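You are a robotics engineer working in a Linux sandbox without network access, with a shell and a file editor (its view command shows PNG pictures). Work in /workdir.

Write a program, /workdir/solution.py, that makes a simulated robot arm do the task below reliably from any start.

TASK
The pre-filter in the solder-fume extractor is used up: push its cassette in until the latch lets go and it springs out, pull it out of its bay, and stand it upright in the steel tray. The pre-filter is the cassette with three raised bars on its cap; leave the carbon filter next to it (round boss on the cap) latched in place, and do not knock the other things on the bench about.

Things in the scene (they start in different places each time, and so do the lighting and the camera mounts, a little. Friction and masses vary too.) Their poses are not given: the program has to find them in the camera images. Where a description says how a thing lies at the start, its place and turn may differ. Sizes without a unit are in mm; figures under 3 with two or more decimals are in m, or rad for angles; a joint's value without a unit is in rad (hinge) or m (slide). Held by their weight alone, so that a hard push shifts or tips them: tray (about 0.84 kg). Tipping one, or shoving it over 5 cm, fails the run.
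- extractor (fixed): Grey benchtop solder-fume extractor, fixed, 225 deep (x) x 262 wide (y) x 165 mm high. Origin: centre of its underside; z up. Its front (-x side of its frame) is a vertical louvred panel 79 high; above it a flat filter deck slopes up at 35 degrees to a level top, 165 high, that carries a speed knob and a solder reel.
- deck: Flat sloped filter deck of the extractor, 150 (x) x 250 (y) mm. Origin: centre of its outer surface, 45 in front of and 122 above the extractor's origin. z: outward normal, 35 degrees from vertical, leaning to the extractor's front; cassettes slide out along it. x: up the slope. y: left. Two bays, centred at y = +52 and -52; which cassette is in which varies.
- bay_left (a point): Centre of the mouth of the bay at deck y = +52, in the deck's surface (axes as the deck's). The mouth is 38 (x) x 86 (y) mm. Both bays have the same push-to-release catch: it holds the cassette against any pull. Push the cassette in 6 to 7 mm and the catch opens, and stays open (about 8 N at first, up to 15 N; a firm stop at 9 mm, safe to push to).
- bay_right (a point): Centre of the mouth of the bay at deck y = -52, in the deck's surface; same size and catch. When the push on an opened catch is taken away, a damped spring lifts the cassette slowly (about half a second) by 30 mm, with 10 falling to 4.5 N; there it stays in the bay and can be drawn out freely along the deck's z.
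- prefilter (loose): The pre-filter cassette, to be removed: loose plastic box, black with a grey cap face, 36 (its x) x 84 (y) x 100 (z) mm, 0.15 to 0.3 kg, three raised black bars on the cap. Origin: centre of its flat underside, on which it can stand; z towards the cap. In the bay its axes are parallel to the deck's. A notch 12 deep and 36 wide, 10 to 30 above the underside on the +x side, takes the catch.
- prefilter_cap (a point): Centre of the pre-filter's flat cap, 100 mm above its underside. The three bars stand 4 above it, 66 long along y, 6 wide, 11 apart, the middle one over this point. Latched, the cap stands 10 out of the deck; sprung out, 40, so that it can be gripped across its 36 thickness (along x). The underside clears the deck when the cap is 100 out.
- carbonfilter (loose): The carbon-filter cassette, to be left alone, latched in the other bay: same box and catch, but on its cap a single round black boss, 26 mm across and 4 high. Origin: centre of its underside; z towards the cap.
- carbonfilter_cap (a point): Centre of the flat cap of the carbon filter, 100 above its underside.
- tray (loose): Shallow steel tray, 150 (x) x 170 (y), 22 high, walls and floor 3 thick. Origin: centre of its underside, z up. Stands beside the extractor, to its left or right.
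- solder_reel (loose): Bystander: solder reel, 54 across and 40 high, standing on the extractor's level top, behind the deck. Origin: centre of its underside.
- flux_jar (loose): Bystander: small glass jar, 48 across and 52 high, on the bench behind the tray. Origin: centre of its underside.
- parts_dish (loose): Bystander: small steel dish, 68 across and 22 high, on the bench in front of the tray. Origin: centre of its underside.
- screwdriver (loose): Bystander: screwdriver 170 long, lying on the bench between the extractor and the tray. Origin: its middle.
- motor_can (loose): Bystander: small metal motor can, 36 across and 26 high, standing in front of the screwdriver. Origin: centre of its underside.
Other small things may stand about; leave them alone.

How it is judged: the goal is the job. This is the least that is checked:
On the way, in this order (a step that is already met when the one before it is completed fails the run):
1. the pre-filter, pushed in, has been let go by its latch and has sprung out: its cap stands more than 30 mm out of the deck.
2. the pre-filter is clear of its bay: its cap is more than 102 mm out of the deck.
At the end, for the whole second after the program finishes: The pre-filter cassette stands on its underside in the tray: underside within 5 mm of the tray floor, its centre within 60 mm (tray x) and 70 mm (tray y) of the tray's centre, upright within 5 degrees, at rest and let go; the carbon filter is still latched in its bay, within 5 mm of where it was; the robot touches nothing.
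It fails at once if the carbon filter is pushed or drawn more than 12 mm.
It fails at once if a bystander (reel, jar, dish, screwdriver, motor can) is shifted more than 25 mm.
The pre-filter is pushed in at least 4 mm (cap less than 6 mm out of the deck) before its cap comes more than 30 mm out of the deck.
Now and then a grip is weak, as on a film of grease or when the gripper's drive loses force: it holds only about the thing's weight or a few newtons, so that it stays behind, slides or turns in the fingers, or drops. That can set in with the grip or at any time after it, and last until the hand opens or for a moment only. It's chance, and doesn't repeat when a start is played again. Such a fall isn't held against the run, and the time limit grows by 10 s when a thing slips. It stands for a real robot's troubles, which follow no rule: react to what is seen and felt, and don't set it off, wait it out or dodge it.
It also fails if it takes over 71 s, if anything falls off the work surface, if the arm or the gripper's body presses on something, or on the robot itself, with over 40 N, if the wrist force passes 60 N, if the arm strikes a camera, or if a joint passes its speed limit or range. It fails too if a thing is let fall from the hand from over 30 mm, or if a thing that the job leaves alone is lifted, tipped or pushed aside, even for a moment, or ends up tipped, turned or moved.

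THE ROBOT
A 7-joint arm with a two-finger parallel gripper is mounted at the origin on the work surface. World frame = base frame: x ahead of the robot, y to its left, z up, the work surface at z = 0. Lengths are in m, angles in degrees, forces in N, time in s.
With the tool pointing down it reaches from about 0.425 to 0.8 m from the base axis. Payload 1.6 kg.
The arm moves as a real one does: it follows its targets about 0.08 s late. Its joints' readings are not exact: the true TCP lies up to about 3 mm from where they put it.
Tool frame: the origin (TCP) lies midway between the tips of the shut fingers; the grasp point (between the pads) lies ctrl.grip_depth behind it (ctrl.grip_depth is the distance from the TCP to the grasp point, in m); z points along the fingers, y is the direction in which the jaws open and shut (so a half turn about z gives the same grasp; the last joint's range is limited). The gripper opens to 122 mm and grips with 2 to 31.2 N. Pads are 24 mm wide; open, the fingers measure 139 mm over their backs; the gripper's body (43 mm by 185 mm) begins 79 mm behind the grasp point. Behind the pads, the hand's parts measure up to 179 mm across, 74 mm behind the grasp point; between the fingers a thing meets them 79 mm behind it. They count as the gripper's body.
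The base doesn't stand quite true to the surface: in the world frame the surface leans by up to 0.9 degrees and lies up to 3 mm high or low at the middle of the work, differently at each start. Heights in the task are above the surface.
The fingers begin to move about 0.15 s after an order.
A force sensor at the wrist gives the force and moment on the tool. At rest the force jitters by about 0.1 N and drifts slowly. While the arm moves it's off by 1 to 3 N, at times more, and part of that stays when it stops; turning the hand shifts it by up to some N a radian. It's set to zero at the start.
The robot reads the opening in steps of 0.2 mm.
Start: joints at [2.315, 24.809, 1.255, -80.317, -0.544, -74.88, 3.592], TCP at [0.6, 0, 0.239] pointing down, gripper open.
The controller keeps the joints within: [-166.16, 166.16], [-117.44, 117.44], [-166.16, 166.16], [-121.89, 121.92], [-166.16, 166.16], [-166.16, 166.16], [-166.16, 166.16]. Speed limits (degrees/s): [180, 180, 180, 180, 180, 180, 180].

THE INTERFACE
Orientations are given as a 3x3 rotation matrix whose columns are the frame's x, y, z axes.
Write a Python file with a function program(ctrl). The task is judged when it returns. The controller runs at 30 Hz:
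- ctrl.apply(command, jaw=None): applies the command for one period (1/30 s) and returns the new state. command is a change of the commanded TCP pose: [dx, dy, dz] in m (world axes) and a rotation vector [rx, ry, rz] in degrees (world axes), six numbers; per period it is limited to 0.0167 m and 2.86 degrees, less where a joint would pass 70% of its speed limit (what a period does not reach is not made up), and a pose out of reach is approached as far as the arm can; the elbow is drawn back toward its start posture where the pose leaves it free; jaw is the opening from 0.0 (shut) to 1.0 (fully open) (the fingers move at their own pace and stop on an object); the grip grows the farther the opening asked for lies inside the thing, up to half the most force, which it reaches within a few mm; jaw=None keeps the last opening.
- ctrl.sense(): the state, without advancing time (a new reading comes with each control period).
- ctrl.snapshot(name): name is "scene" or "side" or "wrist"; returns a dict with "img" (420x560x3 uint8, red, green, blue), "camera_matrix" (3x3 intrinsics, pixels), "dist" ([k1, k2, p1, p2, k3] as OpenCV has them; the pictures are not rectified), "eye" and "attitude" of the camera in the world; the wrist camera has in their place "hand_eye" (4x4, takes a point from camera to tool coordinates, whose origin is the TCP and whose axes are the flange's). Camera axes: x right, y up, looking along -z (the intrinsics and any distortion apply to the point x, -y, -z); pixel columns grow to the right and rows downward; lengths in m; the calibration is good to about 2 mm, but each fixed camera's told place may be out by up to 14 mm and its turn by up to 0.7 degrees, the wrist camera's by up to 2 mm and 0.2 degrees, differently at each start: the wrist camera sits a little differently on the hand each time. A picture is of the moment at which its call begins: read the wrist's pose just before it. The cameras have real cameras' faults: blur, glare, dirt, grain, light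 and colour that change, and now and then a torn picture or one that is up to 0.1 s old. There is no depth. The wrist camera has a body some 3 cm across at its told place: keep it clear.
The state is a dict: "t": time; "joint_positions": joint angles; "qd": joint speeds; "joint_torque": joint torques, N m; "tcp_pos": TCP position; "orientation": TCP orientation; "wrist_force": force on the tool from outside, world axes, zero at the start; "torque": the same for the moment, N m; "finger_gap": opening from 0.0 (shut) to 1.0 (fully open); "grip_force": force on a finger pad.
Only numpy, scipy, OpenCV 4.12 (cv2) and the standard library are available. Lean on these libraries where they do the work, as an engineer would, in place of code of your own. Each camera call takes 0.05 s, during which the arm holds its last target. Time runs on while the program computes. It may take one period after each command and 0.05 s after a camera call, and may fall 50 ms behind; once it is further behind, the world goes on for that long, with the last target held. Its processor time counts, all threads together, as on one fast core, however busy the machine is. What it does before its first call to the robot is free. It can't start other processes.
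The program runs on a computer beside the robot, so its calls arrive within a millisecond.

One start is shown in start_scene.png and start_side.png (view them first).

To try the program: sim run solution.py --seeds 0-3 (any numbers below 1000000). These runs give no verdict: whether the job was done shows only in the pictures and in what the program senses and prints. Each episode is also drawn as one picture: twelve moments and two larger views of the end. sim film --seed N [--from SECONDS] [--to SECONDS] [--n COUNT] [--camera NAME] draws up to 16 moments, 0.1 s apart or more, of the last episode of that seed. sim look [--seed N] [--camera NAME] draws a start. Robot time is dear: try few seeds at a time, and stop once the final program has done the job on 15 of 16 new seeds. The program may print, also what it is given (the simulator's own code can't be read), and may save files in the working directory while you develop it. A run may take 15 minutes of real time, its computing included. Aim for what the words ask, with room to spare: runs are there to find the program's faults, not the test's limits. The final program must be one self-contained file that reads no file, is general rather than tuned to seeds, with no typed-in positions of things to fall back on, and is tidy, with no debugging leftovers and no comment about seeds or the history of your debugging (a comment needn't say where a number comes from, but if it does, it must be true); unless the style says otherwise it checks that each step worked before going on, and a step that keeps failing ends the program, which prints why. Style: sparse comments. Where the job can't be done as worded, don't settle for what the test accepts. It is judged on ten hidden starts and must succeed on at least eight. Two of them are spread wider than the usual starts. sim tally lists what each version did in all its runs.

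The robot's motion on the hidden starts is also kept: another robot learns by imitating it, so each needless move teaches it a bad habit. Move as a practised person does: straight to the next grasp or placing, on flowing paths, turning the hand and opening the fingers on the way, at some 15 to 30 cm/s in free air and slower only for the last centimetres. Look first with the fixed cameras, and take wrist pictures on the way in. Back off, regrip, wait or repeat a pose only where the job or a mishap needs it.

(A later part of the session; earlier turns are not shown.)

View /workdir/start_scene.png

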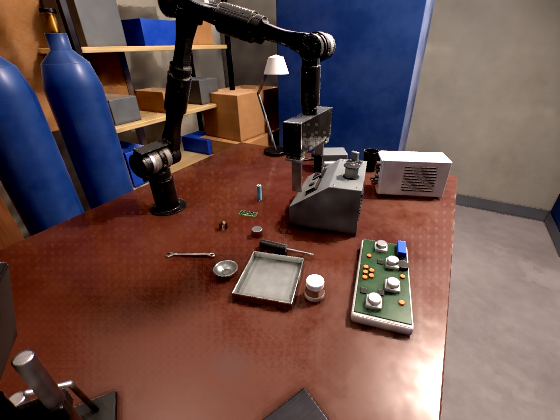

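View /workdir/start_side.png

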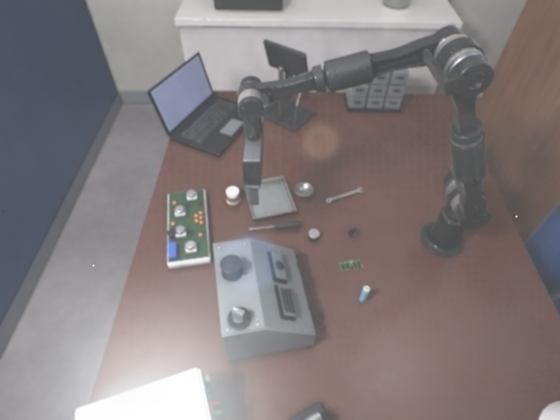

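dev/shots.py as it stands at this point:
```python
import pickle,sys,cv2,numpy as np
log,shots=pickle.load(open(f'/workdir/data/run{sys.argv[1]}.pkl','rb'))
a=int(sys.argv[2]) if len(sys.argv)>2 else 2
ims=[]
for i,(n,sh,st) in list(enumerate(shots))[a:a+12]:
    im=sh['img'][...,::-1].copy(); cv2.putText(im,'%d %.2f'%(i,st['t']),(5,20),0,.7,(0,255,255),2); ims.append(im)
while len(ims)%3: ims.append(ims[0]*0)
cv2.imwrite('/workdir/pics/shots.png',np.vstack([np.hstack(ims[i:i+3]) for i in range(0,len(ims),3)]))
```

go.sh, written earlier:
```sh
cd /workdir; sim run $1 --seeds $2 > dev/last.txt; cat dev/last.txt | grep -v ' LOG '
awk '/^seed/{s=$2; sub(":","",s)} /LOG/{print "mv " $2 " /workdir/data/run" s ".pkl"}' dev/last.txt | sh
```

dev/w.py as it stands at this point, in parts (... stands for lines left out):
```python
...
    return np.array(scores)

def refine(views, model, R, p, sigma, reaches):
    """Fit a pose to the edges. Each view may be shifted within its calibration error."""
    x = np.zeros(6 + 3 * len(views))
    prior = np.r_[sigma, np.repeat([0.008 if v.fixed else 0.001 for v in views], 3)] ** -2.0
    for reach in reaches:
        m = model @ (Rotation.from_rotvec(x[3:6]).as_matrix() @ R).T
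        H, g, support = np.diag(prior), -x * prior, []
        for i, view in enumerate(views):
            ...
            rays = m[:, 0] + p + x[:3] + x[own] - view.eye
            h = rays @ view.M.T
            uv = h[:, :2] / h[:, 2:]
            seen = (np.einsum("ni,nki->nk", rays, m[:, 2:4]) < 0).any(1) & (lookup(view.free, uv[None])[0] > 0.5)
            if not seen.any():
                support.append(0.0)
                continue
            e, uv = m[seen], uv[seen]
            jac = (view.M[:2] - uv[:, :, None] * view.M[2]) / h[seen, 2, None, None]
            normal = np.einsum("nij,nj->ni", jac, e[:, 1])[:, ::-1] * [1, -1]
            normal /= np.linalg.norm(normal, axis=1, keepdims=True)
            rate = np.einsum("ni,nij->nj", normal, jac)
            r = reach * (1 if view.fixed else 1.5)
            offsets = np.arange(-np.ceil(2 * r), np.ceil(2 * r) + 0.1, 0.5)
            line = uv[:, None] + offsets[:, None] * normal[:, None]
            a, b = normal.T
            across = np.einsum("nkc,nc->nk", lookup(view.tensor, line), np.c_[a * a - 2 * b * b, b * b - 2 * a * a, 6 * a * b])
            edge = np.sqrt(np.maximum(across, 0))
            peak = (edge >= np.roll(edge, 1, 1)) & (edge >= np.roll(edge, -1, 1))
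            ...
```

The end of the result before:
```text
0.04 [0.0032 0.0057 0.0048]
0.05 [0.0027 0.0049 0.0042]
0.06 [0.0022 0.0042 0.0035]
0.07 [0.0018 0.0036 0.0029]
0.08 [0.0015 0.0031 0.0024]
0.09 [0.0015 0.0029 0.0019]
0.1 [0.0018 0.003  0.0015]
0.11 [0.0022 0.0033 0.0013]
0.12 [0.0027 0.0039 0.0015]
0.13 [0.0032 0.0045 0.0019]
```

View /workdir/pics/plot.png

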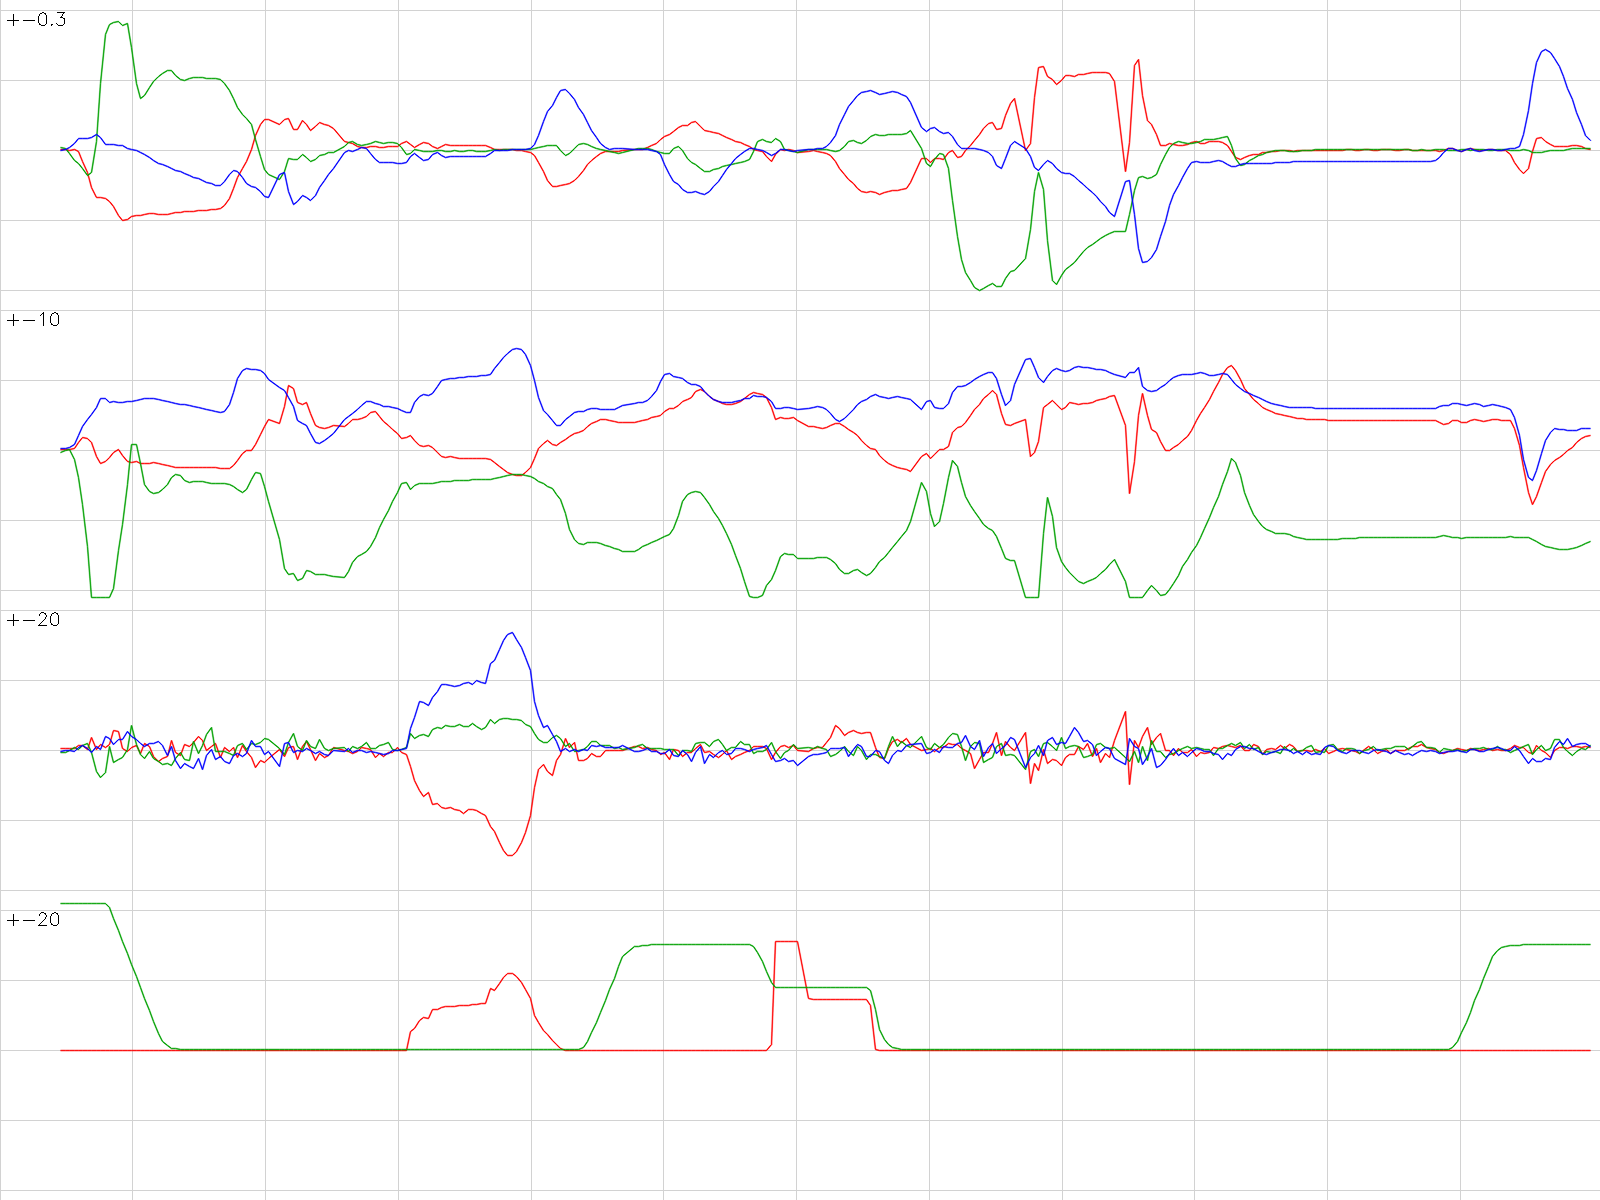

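```bash
cd /workdir; cat > solution.py <<'E'
"""Release the fume extractor's pre-filter, draw it out and stand it in the tray."""
from collections import deque, namedtuple
from itertools import product

import cv2
import numpy as np
from scipy import ndimage
from scipy.interpolate import BPoly
from scipy.spatial.transform import Rotation

cv2.setNumThreads(1)

X, Y, Z = np.eye(3)
DT = 1 / 30


class Failure(Exception):
    pass


class Pose(namedtuple("Pose", "R p")):
    def __matmul__(self, other):
        return Pose(self.R @ other.R, self.R @ other.p + self.p)

    def inv(self):
        return Pose(self.R.T, -self.R.T @ self.p)

    def carry(self, points):
        return np.asarray(points) @ self.R.T + self.p

    def shifted(self, offset):
        return Pose(self.R, self.p + offset)


def turn(axis, angle=1.0):
    return Rotation.from_rotvec(axis * angle).as_matrix()


def rotvec(R):
    return Rotation.from_matrix(R).as_rotvec()


def angle(Ra, Rb):
    return np.linalg.norm(rotvec(Ra @ Rb.T))


def grid(xs, ys, zs):
    return np.stack(np.meshgrid(xs, ys, zs, indexing="ij"), -1).reshape(-1, 3)


def steps(low, high, step):
    return np.arange(low, high + step / 2, step)


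# ---------------------------------------------------------------- geometry

DECK = Pose(turn(Y, np.radians(-35)), np.array([-0.045, 0, 0.122]))
PROFILE = [(-0.111, 0), (-0.111, 0.077), (0.016, 0.165), (0.114, 0.165), (0.114, 0)]
BAYS = (0.052, -0.052)
LATCHED, SPRUNG, BAR = 0.010, 0.040, 0.004
HALF = np.array([0.018, 0.042, 0.050])
CAP = HALF[2]
TRAY_FLOOR = 0.003

LINKS = np.array([[0, 0, 0.204], [0, 0.0647, 0], [0, 0, 0.4919], [0, -0.063, 0],
                  [0, 0, 0.4052], [0, -0.0347, 0], [0, 0, 0.3057]])
AXES = np.array([Z, Y, Z, -Y, Z, -Y, Z])
EASY_RANGE = np.radians([160, 112, 160, 119, 160, 150, 158])
HOME = Pose(np.diag([1.0, -1, -1]), np.array([0.6, 0, 0.239]))
FULL_GAP = 0.122


def hand_boxes(gap):
    """Body, finger carriages and fingers, as ranges along the tool's axes."""
    boxes = [((-0.023, 0.023), (-0.095, 0.095), (-0.135, -0.1))]
    for s in (1, -1):
        boxes.append(((-0.017, 0.017), (s * gap / 2, s * (gap / 2 + 0.035)), (-0.11, -0.083)))
        boxes.append(((-0.013, 0.013), (s * gap / 2, s * (gap / 2 + 0.010)), (-0.09, 0)))
    return boxes


def hand_points(gap):
    camera = ((0.067, 0.097), (-0.029, 0.001), (-0.165, -0.135))
    wrist = ((-0.045, 0.045), (-0.045, 0.045), (-0.34, -0.17))
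    return np.vstack([grid(*(np.linspace(a, b, 2 + int(abs(b - a) / 0.03)) for a, b in box))
                      for box in hand_boxes(gap) + [camera, wrist]])


# An edge model has one row per sample: point, tangent, the normals of the two
# faces that meet there, and the direction to the brighter side (zero if unknown).
def segment(a, b, step, normals, bright=0 * Z):
    length = np.linalg.norm(b - a)
    count = max(1, round(length / step))
    return np.array([[a + (b - a) * (i + 0.5) / count, (b - a) / length, *normals, bright]
                     for i in range(count)])


def outline(centre, u, v, step, outside=0):
    """A rectangle with half sides u and v, facing along their cross product."""
    normal = np.sign(np.cross(u, v))
    return np.vstack([segment(centre + out - along, centre + out + along, step, (normal, normal),
                              outside * np.sign(out))
                      for out, along in ((u, v), (-u, v), (v, u), (-v, u))])


def moved(model, pose):
    model = model @ pose.R.T
    model[:, 0] += pose.p
    return model


def deck_model(step):
    caps = [outline(y * Y + LATCHED * Z, HALF * X, HALF * Y, step, -1) for y in BAYS]
    bezels = [outline(y * Y + 0.001 * Z, 0.024 * X, 0.048 * Y, step, 1) for y in BAYS]
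    return np.vstack(caps + bezels)


def extractor_model(step):
    corners = [x * X + z * Z for x, z in PROFILE]
    sides = list(zip(corners, corners[1:] + corners[:1]))
    normals = [np.cross(b - a, Y) / np.linalg.norm(b - a) for a, b in sides]
    parts = [moved(deck_model(0.75 * step), DECK)]
    for i, (a, b) in enumerate(sides):
        parts.append(segment(a - 0.131 * Y, a + 0.131 * Y, step, (normals[i - 1], normals[i])))
        parts += [segment(a + 0.131 * s, b + 0.131 * s, step, (normals[i], s)) for s in (Y, -Y)]
    return np.vstack(parts)


def tray_model(step):
    return outline(0.022 * Z, 0.074 * X, 0.084 * Y, step)


def box_model(step, faces):
    """Black faces of the cassette, whose frame here is at its middle."""
    return np.vstack([outline(HALF * np.cross(u, v), HALF * u, HALF * v, step, 1) for u, v in faces])


BLACK_FACES = [(Y, Z), (Z, Y), (Z, X), (X, Z), (Y, X)]
BARS = np.vstack([outline(x * X + (CAP + 0.003) * Z, 0.003 * X, 0.033 * Y, 0.007, 1) for x in (-0.011, 0, 0.011)])
CASSETTE = np.vstack([box_model(0.005, BLACK_FACES), BARS, outline(CAP * Z, HALF * X, HALF * Y, 0.007)])
CASSETTE_TOP = CASSETTE[CASSETTE[:, 0, 2] > CAP - 0.028]
CASSETTE_POINTS = grid(*(np.linspace(-h, h, 3) for h in HALF))
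DECK_EDGES = deck_model(0.004)
EXTRACTOR_EDGES = extractor_model(0.05), extractor_model(0.012)
TRAY_EDGES = tray_model(0.04), tray_model(0.008)


# ------------------------------------------------------------------ vision

class View:
    def __init__(self, shot, state):
        K, img = np.array(shot["camera_matrix"], float), shot["img"]
        self.tool = Pose(state["orientation"], state["tcp_pos"])
        self.fixed = "eye" in shot
        if self.fixed:
            attitude, self.eye = np.array(shot["attitude"]), np.array(shot["eye"])
            img = cv2.undistort(img, K, np.array(shot["dist"]))
        else:
            mount = np.array(shot["hand_eye"])
            attitude, self.eye = self.tool @ Pose(mount[:3, :3], mount[:3, 3])
        self.M = K @ np.diag([1.0, -1, -1]) @ attitude.T

        self.free = np.ones(img.shape[:2], np.float32)
        for box in hand_boxes(state["finger_gap"] * FULL_GAP):
            corners = self.project(self.tool.carry(grid(*box)))
            cv2.fillConvexPoly(self.free, cv2.convexHull(corners.astype(np.int32)), 0)
        self.free = cv2.erode(self.free, np.ones((5, 5)))

        colour = cv2.log(cv2.GaussianBlur(img.astype(np.float32), (0, 0), 0.9) + 25)
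        mean = np.full((1, 3), 1 / 3)
        self.grey = cv2.transform(colour, mean)
        colour = cv2.transform(colour, 2 * np.eye(3) - mean)
        gx, gy = (cv2.Sobel(colour, -1, *d, scale=1 / 8) for d in ((1, 0), (0, 1)))
        self.tensor = cv2.merge([cv2.transform(a * b, mean) * self.free
                                 for a, b in ((gx, gx), (gy, gy), (gx, gy))])

    def project(self, points):
        h = (points - self.eye) @ self.M.T
        return h[..., :2] / h[..., 2:]

    def edge_field(self):
        """Smoothed edge directions, as double-angle vectors."""
        xx, yy, xy = cv2.split(self.tensor)
        energy = xx + yy
        energy += 4 * np.median(energy[::4, ::4]) + 0.015 ** 2
        field = cv2.merge([(yy - xx) / energy, -2 * xy / energy])
        return cv2.GaussianBlur(field, (0, 0), 2.0 if self.fixed else 3.5)

    def lay(self, model, R, places):
        """Pixels, image tangents and visibility of a model's samples at each of many places."""
        rays, M = (places - self.eye).astype(np.float32), self.M.T.astype(np.float32)
        point, tangent, n1, n2, _ = (model @ R.T).astype(np.float32).transpose(1, 0, 2)
        origin, hp, ht = rays @ M, point @ M, tangent @ M
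        w = 1 / np.maximum(origin[:, 2:] + hp[:, 2], 0.01)
        u, v = (origin[:, :1] + hp[:, 0]) * w, (origin[:, 1:2] + hp[:, 1]) * w
        du, dv = ht[:, 0] - u * ht[:, 2], ht[:, 1] - v * ht[:, 2]
        length = np.sqrt(du * du + dv * dv) + 1e-6
        facing = (rays @ n1.T < -(point * n1).sum(1)) | (rays @ n2.T < -(point * n2).sum(1))
        return u, v, du / length, dv / length, facing


def lookup(image, u, v):
    return cv2.remap(image, np.float32(u), np.float32(v), cv2.INTER_LINEAR)


def alignment(view, field, model, R, places):
    u, v, du, dv, facing = view.lay(model, R, places)
    f = cv2.remap(field, u, v, cv2.INTER_NEAREST)
    return ((f[..., 0] * (du * du - dv * dv) + f[..., 1] * 2 * du * dv) * facing).mean(1)


def contrast(view, model, R, places, reach=2.0, grey=None):
    """How well the model's bright and dark sides show, from -1 to 1, at each place."""
    model = model[model[:, 4].any(1)]
    grey = view.grey if grey is None else grey
    u, v, du, dv, facing = view.lay(model, R, places)
    reach = np.float32(reach * (np.cross(model[:, 4], model[:, 1]) * model[:, 2]).sum(1))
    step = lookup(grey, u - dv * reach, v + du * reach) - lookup(grey, u + dv * reach, v - du * reach)
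    seen = facing * lookup(view.free, u, v)
    return (np.tanh(step / 0.2) * seen).sum(1) / (seen.sum(1) + 0.08 * len(model))


def refine(views, model, pose, sigma, reaches):
    """Fit a pose to the edges. Each view may be shifted within its calibration error.

    sigma is the prior spread of the shift and the turn along the model's own axes.
    Returns the pose, the views' shifts and the edge support in each view.
    """
    x = np.zeros(6 + 3 * len(views))
    prior = np.r_[sigma, np.repeat([0.008 if v.fixed else 0.0005 for v in views], 3)] ** -2.0
    for reach in reaches:
        now = pose @ Pose(turn(x[3:6]), x[:3])
        edges = model @ now.R.T
        H, g, support = np.diag(prior), -x * prior, np.zeros(len(views))
        for i, view in enumerate(views):
            own = slice(6 + 3 * i, 9 + 3 * i)
            rays = edges[:, 0] + now.p + x[own] - view.eye
            h = rays @ view.M.T
            uv = h[:, :2] / h[:, 2:]
            seen = (np.einsum("ni,nki->nk", rays, edges[:, 2:4]) < 0).any(1)
            seen &= lookup(view.free, *uv.T[:, None])[0] > 0.5
            if not seen.any():
                continue
            e, uv = edges[seen], uv[seen]
            jac = (view.M[:2] - uv[:, :, None] * view.M[2]) / h[seen, 2, None, None]
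            normal = np.einsum("nij,nj->ni", jac, e[:, 1])[:, ::-1] * [1, -1]
            normal /= np.linalg.norm(normal, axis=1, keepdims=True)
            rate = np.einsum("ni,nij->nj", normal, jac)

            r = reach * (1 if view.fixed else 1.5)
            offsets = steps(-np.ceil(2 * r), np.ceil(2 * r), 0.5)
            line = uv.T[:, :, None] + normal.T[:, :, None] * offsets
            a, b = normal.T
            across = np.c_[a * a - 2 * b * b, b * b - 2 * a * a, 6 * a * b]
            edge = np.sqrt(np.einsum("nkc,nc->nk", lookup(view.tensor, *line), across).clip(0))
            peak = (edge >= np.roll(edge, 1, 1)) & (edge >= np.roll(edge, -1, 1))
            peak &= np.gradient(lookup(view.grey, *line), axis=1) * (rate * e[:, 4]).sum(1)[:, None] >= 0
            peak[:, [0, -1]] = False
            merit = peak * edge / (edge + 0.04) * np.exp(-0.5 * (offsets / r) ** 2)
            miss = offsets[merit.argmax(1)]
            weight = merit.max(1) ** 2 / (1 + (2 * miss / r) ** 2)

            A = np.zeros((len(e), len(x)))
            A[:, :3], A[:, 3:6], A[:, own] = rate @ pose.R, np.cross(e[:, 0], rate) @ pose.R, rate
            H += A.T @ (A * weight[:, None]) / 4
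            g += A.T @ (weight * miss) / 4
            support[i] = weight.mean()
        x += np.linalg.solve(H, g)
    return pose @ Pose(turn(x[3:6]), x[:3]), x[6:].reshape(-1, 3), support


def find_on_bench(views, fields, models, yaws, away_from=None):
    xs, ys = steps(0.36, 0.82, 0.012), steps(-0.48, 0.48, 0.012)
    places, turns = grid(xs, ys, [0.0]), [turn(Z, a) for a in np.radians(yaws)]
    total = 0
    for view, field in zip(views, fields):
        score = np.reshape([alignment(view, field, models[0], R, places) for R in turns], (-1, len(xs), len(ys)))
        total += ndimage.maximum_filter(score, (1, 3, 3)) if view.fixed else score
    total = total.reshape(len(turns), -1)
    if away_from is not None:
        total *= np.linalg.norm(places - away_from, axis=1) > 0.2
    fits = []
    for _ in range(3):
        i, j = np.unravel_index(total.argmax(), total.shape)
        fits.append(refine(views, models[1], Pose(turns[i], places[j]),
                           [0.02, 0.02, 0.003, 0.008, 0.008, 0.1], [6, 5, 4, 3, 2, 2, 1.5]))
        total[:, np.linalg.norm(places - places[j], axis=1) < 0.02] = 0
    return max(fits, key=lambda fit: fit[2].sum())


def bars_vote(view, deck):
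    """Positive if the left cap looks like the bars and the right one like the boss."""
    def shade(y, along):
        u, v = view.project(deck.carry(grid(steps(-0.007, 0.007, 0.002), y + along, [LATCHED + BAR]))).T[:, None]
        values = lookup(view.grey, u, v)[lookup(view.free, u, v) > 0.5]
        return values.mean() if len(values) >= 20 else np.nan

    middle, ends = steps(-0.007, 0.007, 0.0028), np.array([-29, -26, -23, 23, 26, 29]) / 1000
    left, right = np.nan_to_num([shade(y, ends) - shade(y, middle) for y in BAYS], nan=0.2)
    ray = view.eye - deck.p
    return (right - left) * max(0, deck.R[:, 2] @ ray / np.linalg.norm(ray))


def fit_deck(view, deck):
    places = deck.carry(grid(steps(-0.012, 0.012, 0.002), steps(-0.012, 0.012, 0.002), [-0.006, 0, 0.006]))
    start = Pose(deck.R, places[contrast(view, DECK_EDGES[::2], deck.R, places, 3).argmax()])
    fit, _, _ = refine([view], DECK_EDGES, start, [0.005, 0.005, 0.005, 0.004, 0.004, 0.02], [4, 3, 2, 1.5])
    return fit, contrast(view, DECK_EDGES, fit.R, fit.p[None])[0]


def fit_slide(view, model, pose, slides):
    """The best match among shifts along the cassette's own length, and its score."""
    scores = contrast(view, model, pose.R, pose.carry(slides[:, None] * Z))
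    return slides[scores.argmax()], scores.max()


def fit_held(view, held, thorough):
    """The cassette's pose in the hand: it can slide between the pads and pivot on them."""
    jaw, pivot = np.abs(held.R[1]) > 0.9, -0.012 * Z
    if thorough:
        pitches, slides = np.radians(steps(-60, 60, 5)), grid(steps(-0.03, 0.03, 0.003), [0.0], steps(-0.009, 0.036, 0.003))
    else:
        pitches, slides = np.radians([-4, 0, 4]), grid(steps(-0.006, 0.006, 0.003), [0.0], steps(-0.004, 0.014, 0.002))
    best = []
    for R in (turn(Y, a) for a in pitches):
        start = view.tool @ Pose(R @ held.R, R @ (held.p - pivot) + pivot)
        places = start.p + slides @ view.tool.R.T
        scores = contrast(view, CASSETTE[::2], start.R, places)
        best.append((scores.max(), Pose(start.R, places[scores.argmax()])))
    sigma = np.r_[np.where(jaw, 0.001, 0.003), np.where(jaw, 0.04, 0.005)]
    fit, _, _ = refine([view], CASSETTE, max(best, key=lambda b: b[0])[1], sigma, [2, 1.5, 1.5])
    return view.tool.inv() @ fit, contrast(view, CASSETTE, fit.R, fit.p[None])[0]


# ------------------------------------------------------------------ motion

def posture(q, pose):
    """The joint angles that the arm comes to on its way from q to a tool pose."""
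    for _ in range(30):
        frame, at, axes, origins = np.eye(3), np.zeros(3), [], []
        for link, axis, joint in zip(LINKS, AXES, turn(AXES, q[:, None])):
            at = at + frame @ link
            axes.append(frame @ axis)
            origins.append(at)
            frame = frame @ joint
        error = np.r_[pose.p - at, 0.3 * rotvec(pose.R @ (frame * [-1, -1, 1]).T)]
        size = np.linalg.norm(error)
        if size < 0.002:
            return q
        J = np.vstack([np.cross(axes, at - np.array(origins)).T, 0.3 * np.transpose(axes)])
        q = q + J.T @ np.linalg.solve(J @ J.T + 1e-4 * np.eye(6), error * min(1, 0.06 / size))
    return np.full(7, np.pi)


def strain(q, poses):
    """How far a run of poses takes a joint past its easy range or the wrist towards straight."""
    worst = 0.0
    for pose in poses:
        q = posture(q, pose)
        worst = max(worst, (np.abs(q) - EASY_RANGE).max(), np.radians(12) + q[5])
    return worst, q


class Stroke:
    """A smooth change of pose. Strokes that overlap in time add up to one flowing path."""

    def __init__(self, start, end, via=(), speed=0.28, begin=0.0):
        controls = np.array([start.p, *via, end.p]) - start.p
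        self.path = BPoly(controls[:, None], [0, 1])(np.linspace(0, 1, 60))
        length = np.r_[0, np.cumsum(np.linalg.norm(np.diff(self.path, axis=0), axis=1) + 1e-9)]
        self.share, self.spin = length / length[-1], rotvec(end.R @ start.R.T)
        self.cruise = max(length[-1] / speed, np.linalg.norm(self.spin) / np.radians(70), 0.15)
        self.ramp = min(self.cruise, 0.4)
        self.begin, self.end = begin, begin + self.cruise + self.ramp

    def progress(self, t):
        def ramped(t):
            u = np.clip(t / self.ramp, 0, 1)
            return self.ramp * (u ** 3 - u ** 4 / 2) + max(t - self.ramp, 0)
        return (ramped(t - self.begin) - ramped(t - self.begin - self.cruise)) / self.cruise

    def apply(self, pose, share):
        return Pose(turn(self.spin, share) @ pose.R, pose.p + [np.interp(share, self.share, c) for c in self.path.T])


class Arm:
    def __init__(self, ctrl):
        self.ctrl, self.state = ctrl, ctrl.sense()
        self.base = self.goal = self.sent = HOME
        self.strokes, self.clock, self.jaw = [], 0.0, None
        self.forces = deque([self.state["wrist_force"]], 4)

    @property
    def pose(self):
        return Pose(self.state["orientation"], self.state["tcp_pos"])

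    @property
    def joints(self):
        return np.radians(self.state["joint_positions"])

    @property
    def gap(self):
        return self.state["finger_gap"] * FULL_GAP

    @property
    def force(self):
        return self.state["wrist_force"]

    def tare(self):
        return np.mean(self.forces, axis=0)

    def open_to(self, gap):
        self.jaw = gap / FULL_GAP

    def go(self, pose, speed=0.28, via=()):
        self.strokes.append(Stroke(self.goal, pose, via, speed, self.clock))
        self.goal = pose

    def nudge(self, offset):
        self.base, self.goal = self.base.shifted(offset), self.goal.shifted(offset)

    def target(self):
        pose = self.base
        for stroke in self.strokes:
            pose = stroke.apply(pose, stroke.progress(self.clock))
        return pose

    def left(self):
        return max([s.end - self.clock for s in self.strokes], default=0)

    def step(self, pace=1.0):
        self.clock += pace * DT
        target = self.target()
        if self.left() <= 0:
            self.base, self.strokes = target, []
        move, spin = target.p - self.sent.p, rotvec(target.R @ self.sent.R.T)
        share = 1 / max(1, np.linalg.norm(move) / 0.0165, np.linalg.norm(spin) / np.radians(2.8))
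        self.state = self.ctrl.apply(share * np.r_[move, np.degrees(spin)], self.jaw)
        self.sent = Pose(turn(spin, share) @ self.sent.R, self.sent.p + share * move)
        self.forces.append(self.force)

    def run(self, until=0.0, watch=lambda: False):
        """Follow the strokes until so much time is left. False if the watch stops it first."""
        while self.left() > until:
            self.step()
            if watch():
                return False
        return True

    def wait(self, seconds, until=lambda: False):
        for _ in range(round(seconds / DT)):
            if until():
                return True
            self.step()
        return until()

    def brake(self):
        for pace in (0.8, 0.6, 0.4, 0.2):
            self.step(pace)
        self.base = self.goal = self.target()
        self.strokes = []

    def look(self, name="wrist"):
        """Take a picture, spreading the time it costs over the steps before and after."""
        if self.strokes:
            self.step(1.6)
            self.clock += 0.6 * DT
        state = self.ctrl.sense()
        return View(self.ctrl.snapshot(name), state)


# --------------------------------------------------------------------- job

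class Job:
    def __init__(self, ctrl):
        self.grip_depth = ctrl.grip_depth
        self.arm = Arm(ctrl)

    def run(self):
        self.survey()
        self.approach_bay()
        self.unlatch()
        held = self.draw_out()
        if held is not None and self.deliver(held):
            return
        raise Failure("dropped")

    def survey(self):
        for _ in range(3):
            views = [self.arm.look(name) for name in ("scene", "side", "wrist")]
            fields = [view.edge_field() for view in views]
            extractor, shifts, support = find_on_bench(views, fields, EXTRACTOR_EDGES, steps(-45, 45, 5))
            self.tray, _, tray_support = find_on_bench(views, fields, TRAY_EDGES, steps(-90, 84, 6), extractor.p)
            if support.sum() > 0.5 and tray_support.sum() > 0.7:
                break
        else:
            raise Failure("the extractor and the tray could not be found in the pictures")
        self.deck = extractor @ DECK
        for view, shift in zip(views, shifts):
            view.eye = view.eye - shift
        self.vote = sum(bars_vote(view, self.deck) for view in views)
        self.first_views = views[:2]

    def clearance(self, points):
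        """Least distance, roughly, from the points to the extractor, the tray's walls or the bench."""
        x, y, z = (DECK @ self.deck.inv()).carry(points).T
        out = (points - self.deck.p) @ self.deck.R[:, 2]
        housing = np.max([np.abs(y) - 0.131, np.abs(x) - 0.114, z - 0.165, out - 0.002], axis=0)
        fittings = np.max([np.abs(y) - 0.12, np.abs(x - 0.065) - 0.04, z - 0.215], axis=0)
        dx, dy, dz = (self.bay(-self.vote).inv().carry(points)).T
        carbon = np.max([np.abs(dx) - HALF[0], np.abs(dy) - HALF[1], np.abs(dz) - LATCHED - BAR], axis=0)
        x, y, z = self.tray.inv().carry(points).T
        walls = np.maximum(np.abs(np.maximum(np.abs(x) - 0.0735, np.abs(y) - 0.0835)) - 0.002, z - 0.022)
        return np.min([housing, fittings, carbon, walls, z])

    def route(self, start, end, points, arrival):
        """Control points of the lowest arch that keeps the points, given in the tool frame, clear."""
        ends = min(self.clearance(start.carry(points)), self.clearance(end.carry(points)))
        options = []
        for lift in steps(0, 0.21, 0.03):
            aside = 0.4 * (end.p - start.p) * [1, 1, 0]
            via = [start.p + aside + lift * self.deck.R[:, 2], end.p + arrival + lift / 2 * Z]
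            stroke = Stroke(start, end, via)
            poses = [stroke.apply(start, s) for s in steps(0.08, 0.92, 0.07)]
            room = self.clearance(np.vstack([pose.carry(points) for pose in poses]))
            options.append((room, via))
            if room > min(0.02, ends):
                break
        return max(options, key=lambda option: option[0])[1]

    def bay(self, vote=None):
        y = BAYS[0] if (self.vote if vote is None else vote) > 0 else BAYS[1]
        return self.deck.shifted(y * self.deck.R[:, 1])

    def in_bay(self, out):
        return self.bay().shifted((out - CAP) * self.deck.R[:, 2])

    def over_bay(self, height):
        """The tool pose with the lowest corner of the fingertips this far out of the deck."""
        return self.bay() @ Pose(self.hand, (height + 0.012 * abs(self.hand[2, 0])) * Z)

    def choose_hand(self):
        """Jaws across the cassette, leaning along the bay only as far as the elbow needs."""
        side = np.sign(self.deck.p[1] - self.tray.p[1])
        options = []
        for lean in np.radians(steps(0, 30, 5)):
            self.hand = turn(X, -side * lean) @ np.c_[side * Y, side * X, -Z]
            options.append((strain(self.arm.joints, [self.over_bay(0.1), self.over_bay(0.005)])[0], lean, self.hand))
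            if options[-1][0] == 0:
                break
        self.hand = min(options)[2]

    def approach_bay(self):
        arm, normal = self.arm, self.deck.R[:, 2]
        self.choose_hand()
        arm.open_to(0)
        above = self.over_bay(0.09)
        arm.go(above, via=self.route(arm.goal, above, hand_points(0.03), 0.03 * normal))
        arm.run(0.35)
        arm.go(self.over_bay(0.021), 0.11)
        arm.run(0.65)
        for _ in range(4):
            view = arm.look()
            deck, score = fit_deck(view, self.deck)
            print("deck", (self.deck.inv() @ deck).p, np.degrees(angle(deck.R, self.deck.R)), score, self.vote, bars_vote(view, deck))  #D
            if score > 0.35:
                break
            arm.run(max(0, arm.left() - 0.2))
        else:
            raise Failure("the wrist camera does not find the bays where they should be")
        first_choice = self.vote > 0
        self.deck, self.vote = deck, self.vote + 2 * bars_vote(view, deck)
        if (self.vote > 0) != first_choice:
            self.choose_hand()
            arm.go(self.over_bay(0.021), 0.2, [self.over_bay(0.07).p])
        else:
            arm.go(self.over_bay(0.021), 0.05)
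        arm.run(0.12)

    def unlatch(self):
        arm, normal = self.arm, self.deck.R[:, 2]
        for firm in (17, 22, 26):
            zero, touched = arm.tare(), None
            for _ in range(90):
                push, height = (arm.force - zero) @ normal, (arm.pose.p - self.over_bay(0).p) @ normal
                if touched is None and push > 4.5:
                    touched = height
                bottomed = touched is not None and touched - height > 0.007 and push > firm
                if bottomed or push > firm + 10 or height < -0.001:
                    break
                arm.nudge(-normal * DT * 0.045 * np.clip(1.25 - push / 20, 0.4, 1))
                arm.step()
            print("push", touched, height, push, self.bay().inv().carry(arm.pose.p))  #D
            arm.go(self.over_bay(0.052), 0.18)
            arm.run(0.38)
            arm.open_to(0.06)
            arm.run()
            if self.sprung_out():
                return
            arm.open_to(0)
            arm.go(self.over_bay(0.021), 0.08)
            arm.run()
        raise Failure("the latch does not let the pre-filter go")

    def sprung_out(self):
        self.arm.wait(1, lambda: self.arm.gap > 0.046)
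        for _ in range(3):
            out, score = fit_slide(self.arm.look(), CASSETTE_TOP, self.in_bay(0), steps(0.004, 0.05, 0.002))
            print("out", out, score)  #D
            if out > 0.031 and score > 0.15:
                return True
            self.arm.wait(0.25)
        return False

    def close_on(self, width):
        arm = self.arm
        arm.open_to(0)
        arm.run()
        arm.wait(1.2, lambda: arm.gap < width - 0.005 or (arm.gap < width + 0.004 and arm.state["grip_force"] > 4))
        arm.wait(2 * DT)
        return abs(arm.gap - width) < 0.004

    def draw_out(self):
        """Returns the cassette's pose in the hand, or None if it fell after leaving the bay."""
        arm = self.arm
        across, _, normal = self.deck.R.T
        grip = self.bay() @ Pose(self.hand, 0.021 * Z + self.grip_depth * self.hand[:, 2])
        held = grip.inv() @ self.in_bay(SPRUNG)

        def drawn():
            return (arm.pose.p - grip.p) @ normal

        def lost():
            sideways = (arm.force - zero) @ across
            arm.nudge(across * 0.00008 * (sideways - np.clip(sideways, -3, 3)))
            return arm.gap < 0.03

        def slipping():
            return lost() or arm.state["grip_force"] < 10

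        for _ in range(5):
            arm.go(grip, 0.13)
            arm.run(0.15)
            zero = arm.tare()
            if self.close_on(2 * HALF[0]):
                print("grip", arm.force - zero, self.bay().inv().carry(arm.pose.p))  #D
                arm.go(arm.goal.shifted(0.095 * normal), 0.16)
                firm = arm.run(0.62, slipping)
                if firm:
                    slide, score = fit_slide(view := arm.look(), CASSETTE_TOP, view.tool @ held, steps(-0.034, 0.006, 0.002))
                    print("slide", slide, score, drawn(), fit_held(view, held, False)[1])  #D
                    firm = slide > -0.009
                if firm and arm.run(0.22, lost):
                    return held
                print("slip", drawn(), arm.gap, arm.state["grip_force"])  #D
                arm.brake()
                if arm.gap > 0.03:
                    arm.go(grip, 0.08)
                    arm.run(watch=lambda: arm.gap < 0.03 or (arm.force - zero) @ normal > 10)
                    arm.brake()
            arm.open_to(0.06)
            if drawn() < 0.03:
                arm.wait(1, lambda: arm.gap > 0.046)
                arm.go(grip.shifted(0.015 * normal), 0.1)
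                arm.run()
            if not self.sprung_out():
                return None
        raise Failure("the pre-filter keeps slipping from the fingers in its bay")

    def standing(self, R):
        return Pose(R, self.tray.carry((TRAY_FLOOR + CAP) * Z))

    def plan_placing(self, q, start, held, gap):
        """The tool pose that stands the cassette in the tray with the least turning, and its strain."""
        tilt = Rotation.align_vectors([self.tray.R[:, 2]], [(start @ held).R[:, 2]])[0].as_matrix()
        points, options = hand_points(gap), []
        for yaw in sorted(np.radians(steps(-165, 180, 15)), key=abs):
            end = self.standing(turn(self.tray.R[:, 2], yaw) @ tilt @ (start @ held).R) @ held.inv()
            tight = max(0, 0.025 - self.clearance(end.carry(points)))
            if tight < 0.02:
                halfway = Stroke(start, end).apply(start, 0.5).shifted(0.05 * Z)
                options.append((strain(q, [halfway, end])[0] + 3 * tight, len(options), end))
                if options[-1][0] == 0:
                    break
        cost, _, end = min(options, default=(np.inf, 0, None))
        return end, cost

    def deliver(self, held):
        """Carry the cassette to the tray and stand it there. False if it falls on the way."""
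        arm = self.arm
        width = 2 * HALF @ np.abs(held.R[1])
        opening = width + 0.024

        def lost():
            return arm.gap < width - 0.006

        end, cost = self.plan_placing(arm.joints, arm.goal, held, opening)
        if end is None:
            raise Failure("there is no room for the hand over the tray")
        above = end.shifted(0.035 * Z)
        points = np.vstack([hand_points(width), held.carry(CASSETTE_POINTS)])
        arm.go(above, via=self.route(arm.goal, above, points, 0.08 * Z))
        if not arm.run(0.2, lost):
            return False
        arm.go(end.shifted(0.01 * Z), 0.08)
        if not arm.run(0.5, lost):
            return False

        view = arm.look()
        seen, score = fit_held(view, held, False)
        print("held", cost, seen.p - held.p, np.degrees(rotvec(seen.R @ held.R.T)), score)  #D
        if not arm.run(0.15, lost):
            return False
        zero = arm.tare()
        for _ in range(45):
            if (arm.force - zero)[2] > 4.5 or lost():
                break
            arm.nudge(-Z * DT * 0.035)
            arm.step()
        print("down", (arm.pose @ seen).p - self.standing(np.eye(3)).p, arm.force - zero)  #D
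        arm.open_to(opening)
        arm.wait(1, lambda: arm.gap > width + 0.008)
        arm.go(arm.goal.shifted(0.065 * Z), 0.2)
        arm.run()
        arm.look()
        return True


def program(ctrl):
    np.set_printoptions(precision=4, suppress=True, linewidth=150)  #D
    try:
        Job(ctrl).run()
        print("The pre-filter stands in the tray.")
    except Failure as reason:
        print(f"Stopped: {reason}.")
E
cat solution.py dev/wrap.py > dev/w.py; bash dev/go.sh dev/w.py 2-3; python3 dev/shots.py 3; python3 dev/t6.py 3 >/dev/null
```

```text
seed 2: ran (13.41 s, 0.39 s of it while the program computed)
  peaks (forces smoothed over 0.04 s; joint_speed as a share of its limit): {'wrist_N': 46.67, 'joint_speed': 0.25}
  printed:
    deck [ 0.0022 -0.0031 -0.0009] 0.777785455176297 0.70919317 -0.37003876089825744 -0.32267578947202674
    push 0.014772858994231265 0.004807180423503989 18.383548452927858 [-0.0007 -0.0046  0.0089]
    out 0.014 0.1451584
    out 0.014 0.1639307
    out 0.012 0.1559706
    push 0.005084667742017058 0.004408267035951068 32.55767975962613 [0.0012 0.0011 0.0085]
    out 0.014 0.14970897
    out 0.014 0.16271785
    out 0.006 0.15684664
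    push 0.00504075970450798 0.004184760676303967 38.51839132929463 [0.0009 0.001  0.0083]
    out 0.006 0.14441024
    out 0.006 0.1566431
    out 0.014 0.16503404
    Stopped: the latch does not let the pre-filter go.
    q4 min -116.6  q6 max -49.6  q7 absmax 11
seed 3: ran (14.1 s, 0.42 s of it while the program computed)
  peaks (forces smoothed over 0.04 s; joint_speed as a share of its limit): {'wrist_N': 45.65, 'joint_speed': 0.35}
  printed:
    deck [ 0.0005  0.0025 -0.0029] 0.17894052289755405 0.8666984 0.1848296242828002 0.5611213963402488
    push 0.015077895124540806 0.005638602368822764 18.129131442623592 [-0.0023 -0.0007  0.0077]
    out 0.006 0.2305623
    out 0.004 0.20930408
    out 0.006 0.1931756
    push 0.01233272718674226 0.00539182713703271 32.41922184989213 [ 0.0026 -0.001   0.0075]
    out 0.004 0.13089569
    out 0.004 0.14006065
    out 0.004 0.118890844
    push 0.005766568859120924 0.005218713416122013 36.03791046958037 [ 0.0023 -0.0022  0.0073]
    out 0.004 0.13491751
    out 0.004 0.13824253
    out 0.004 0.1306062
    Stopped: the latch does not let the pre-filter go.
    q4 min -118.6  q6 max -38.9  q7 absmax 15
seed 2 drawn, picture: /workdir/pics/film_31_2.png
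seed 3 drawn, picture: /workdir/pics/film_31_3.png
2 run
```

View /workdir/pics/shots.png

View /workdir/pics/plot.png

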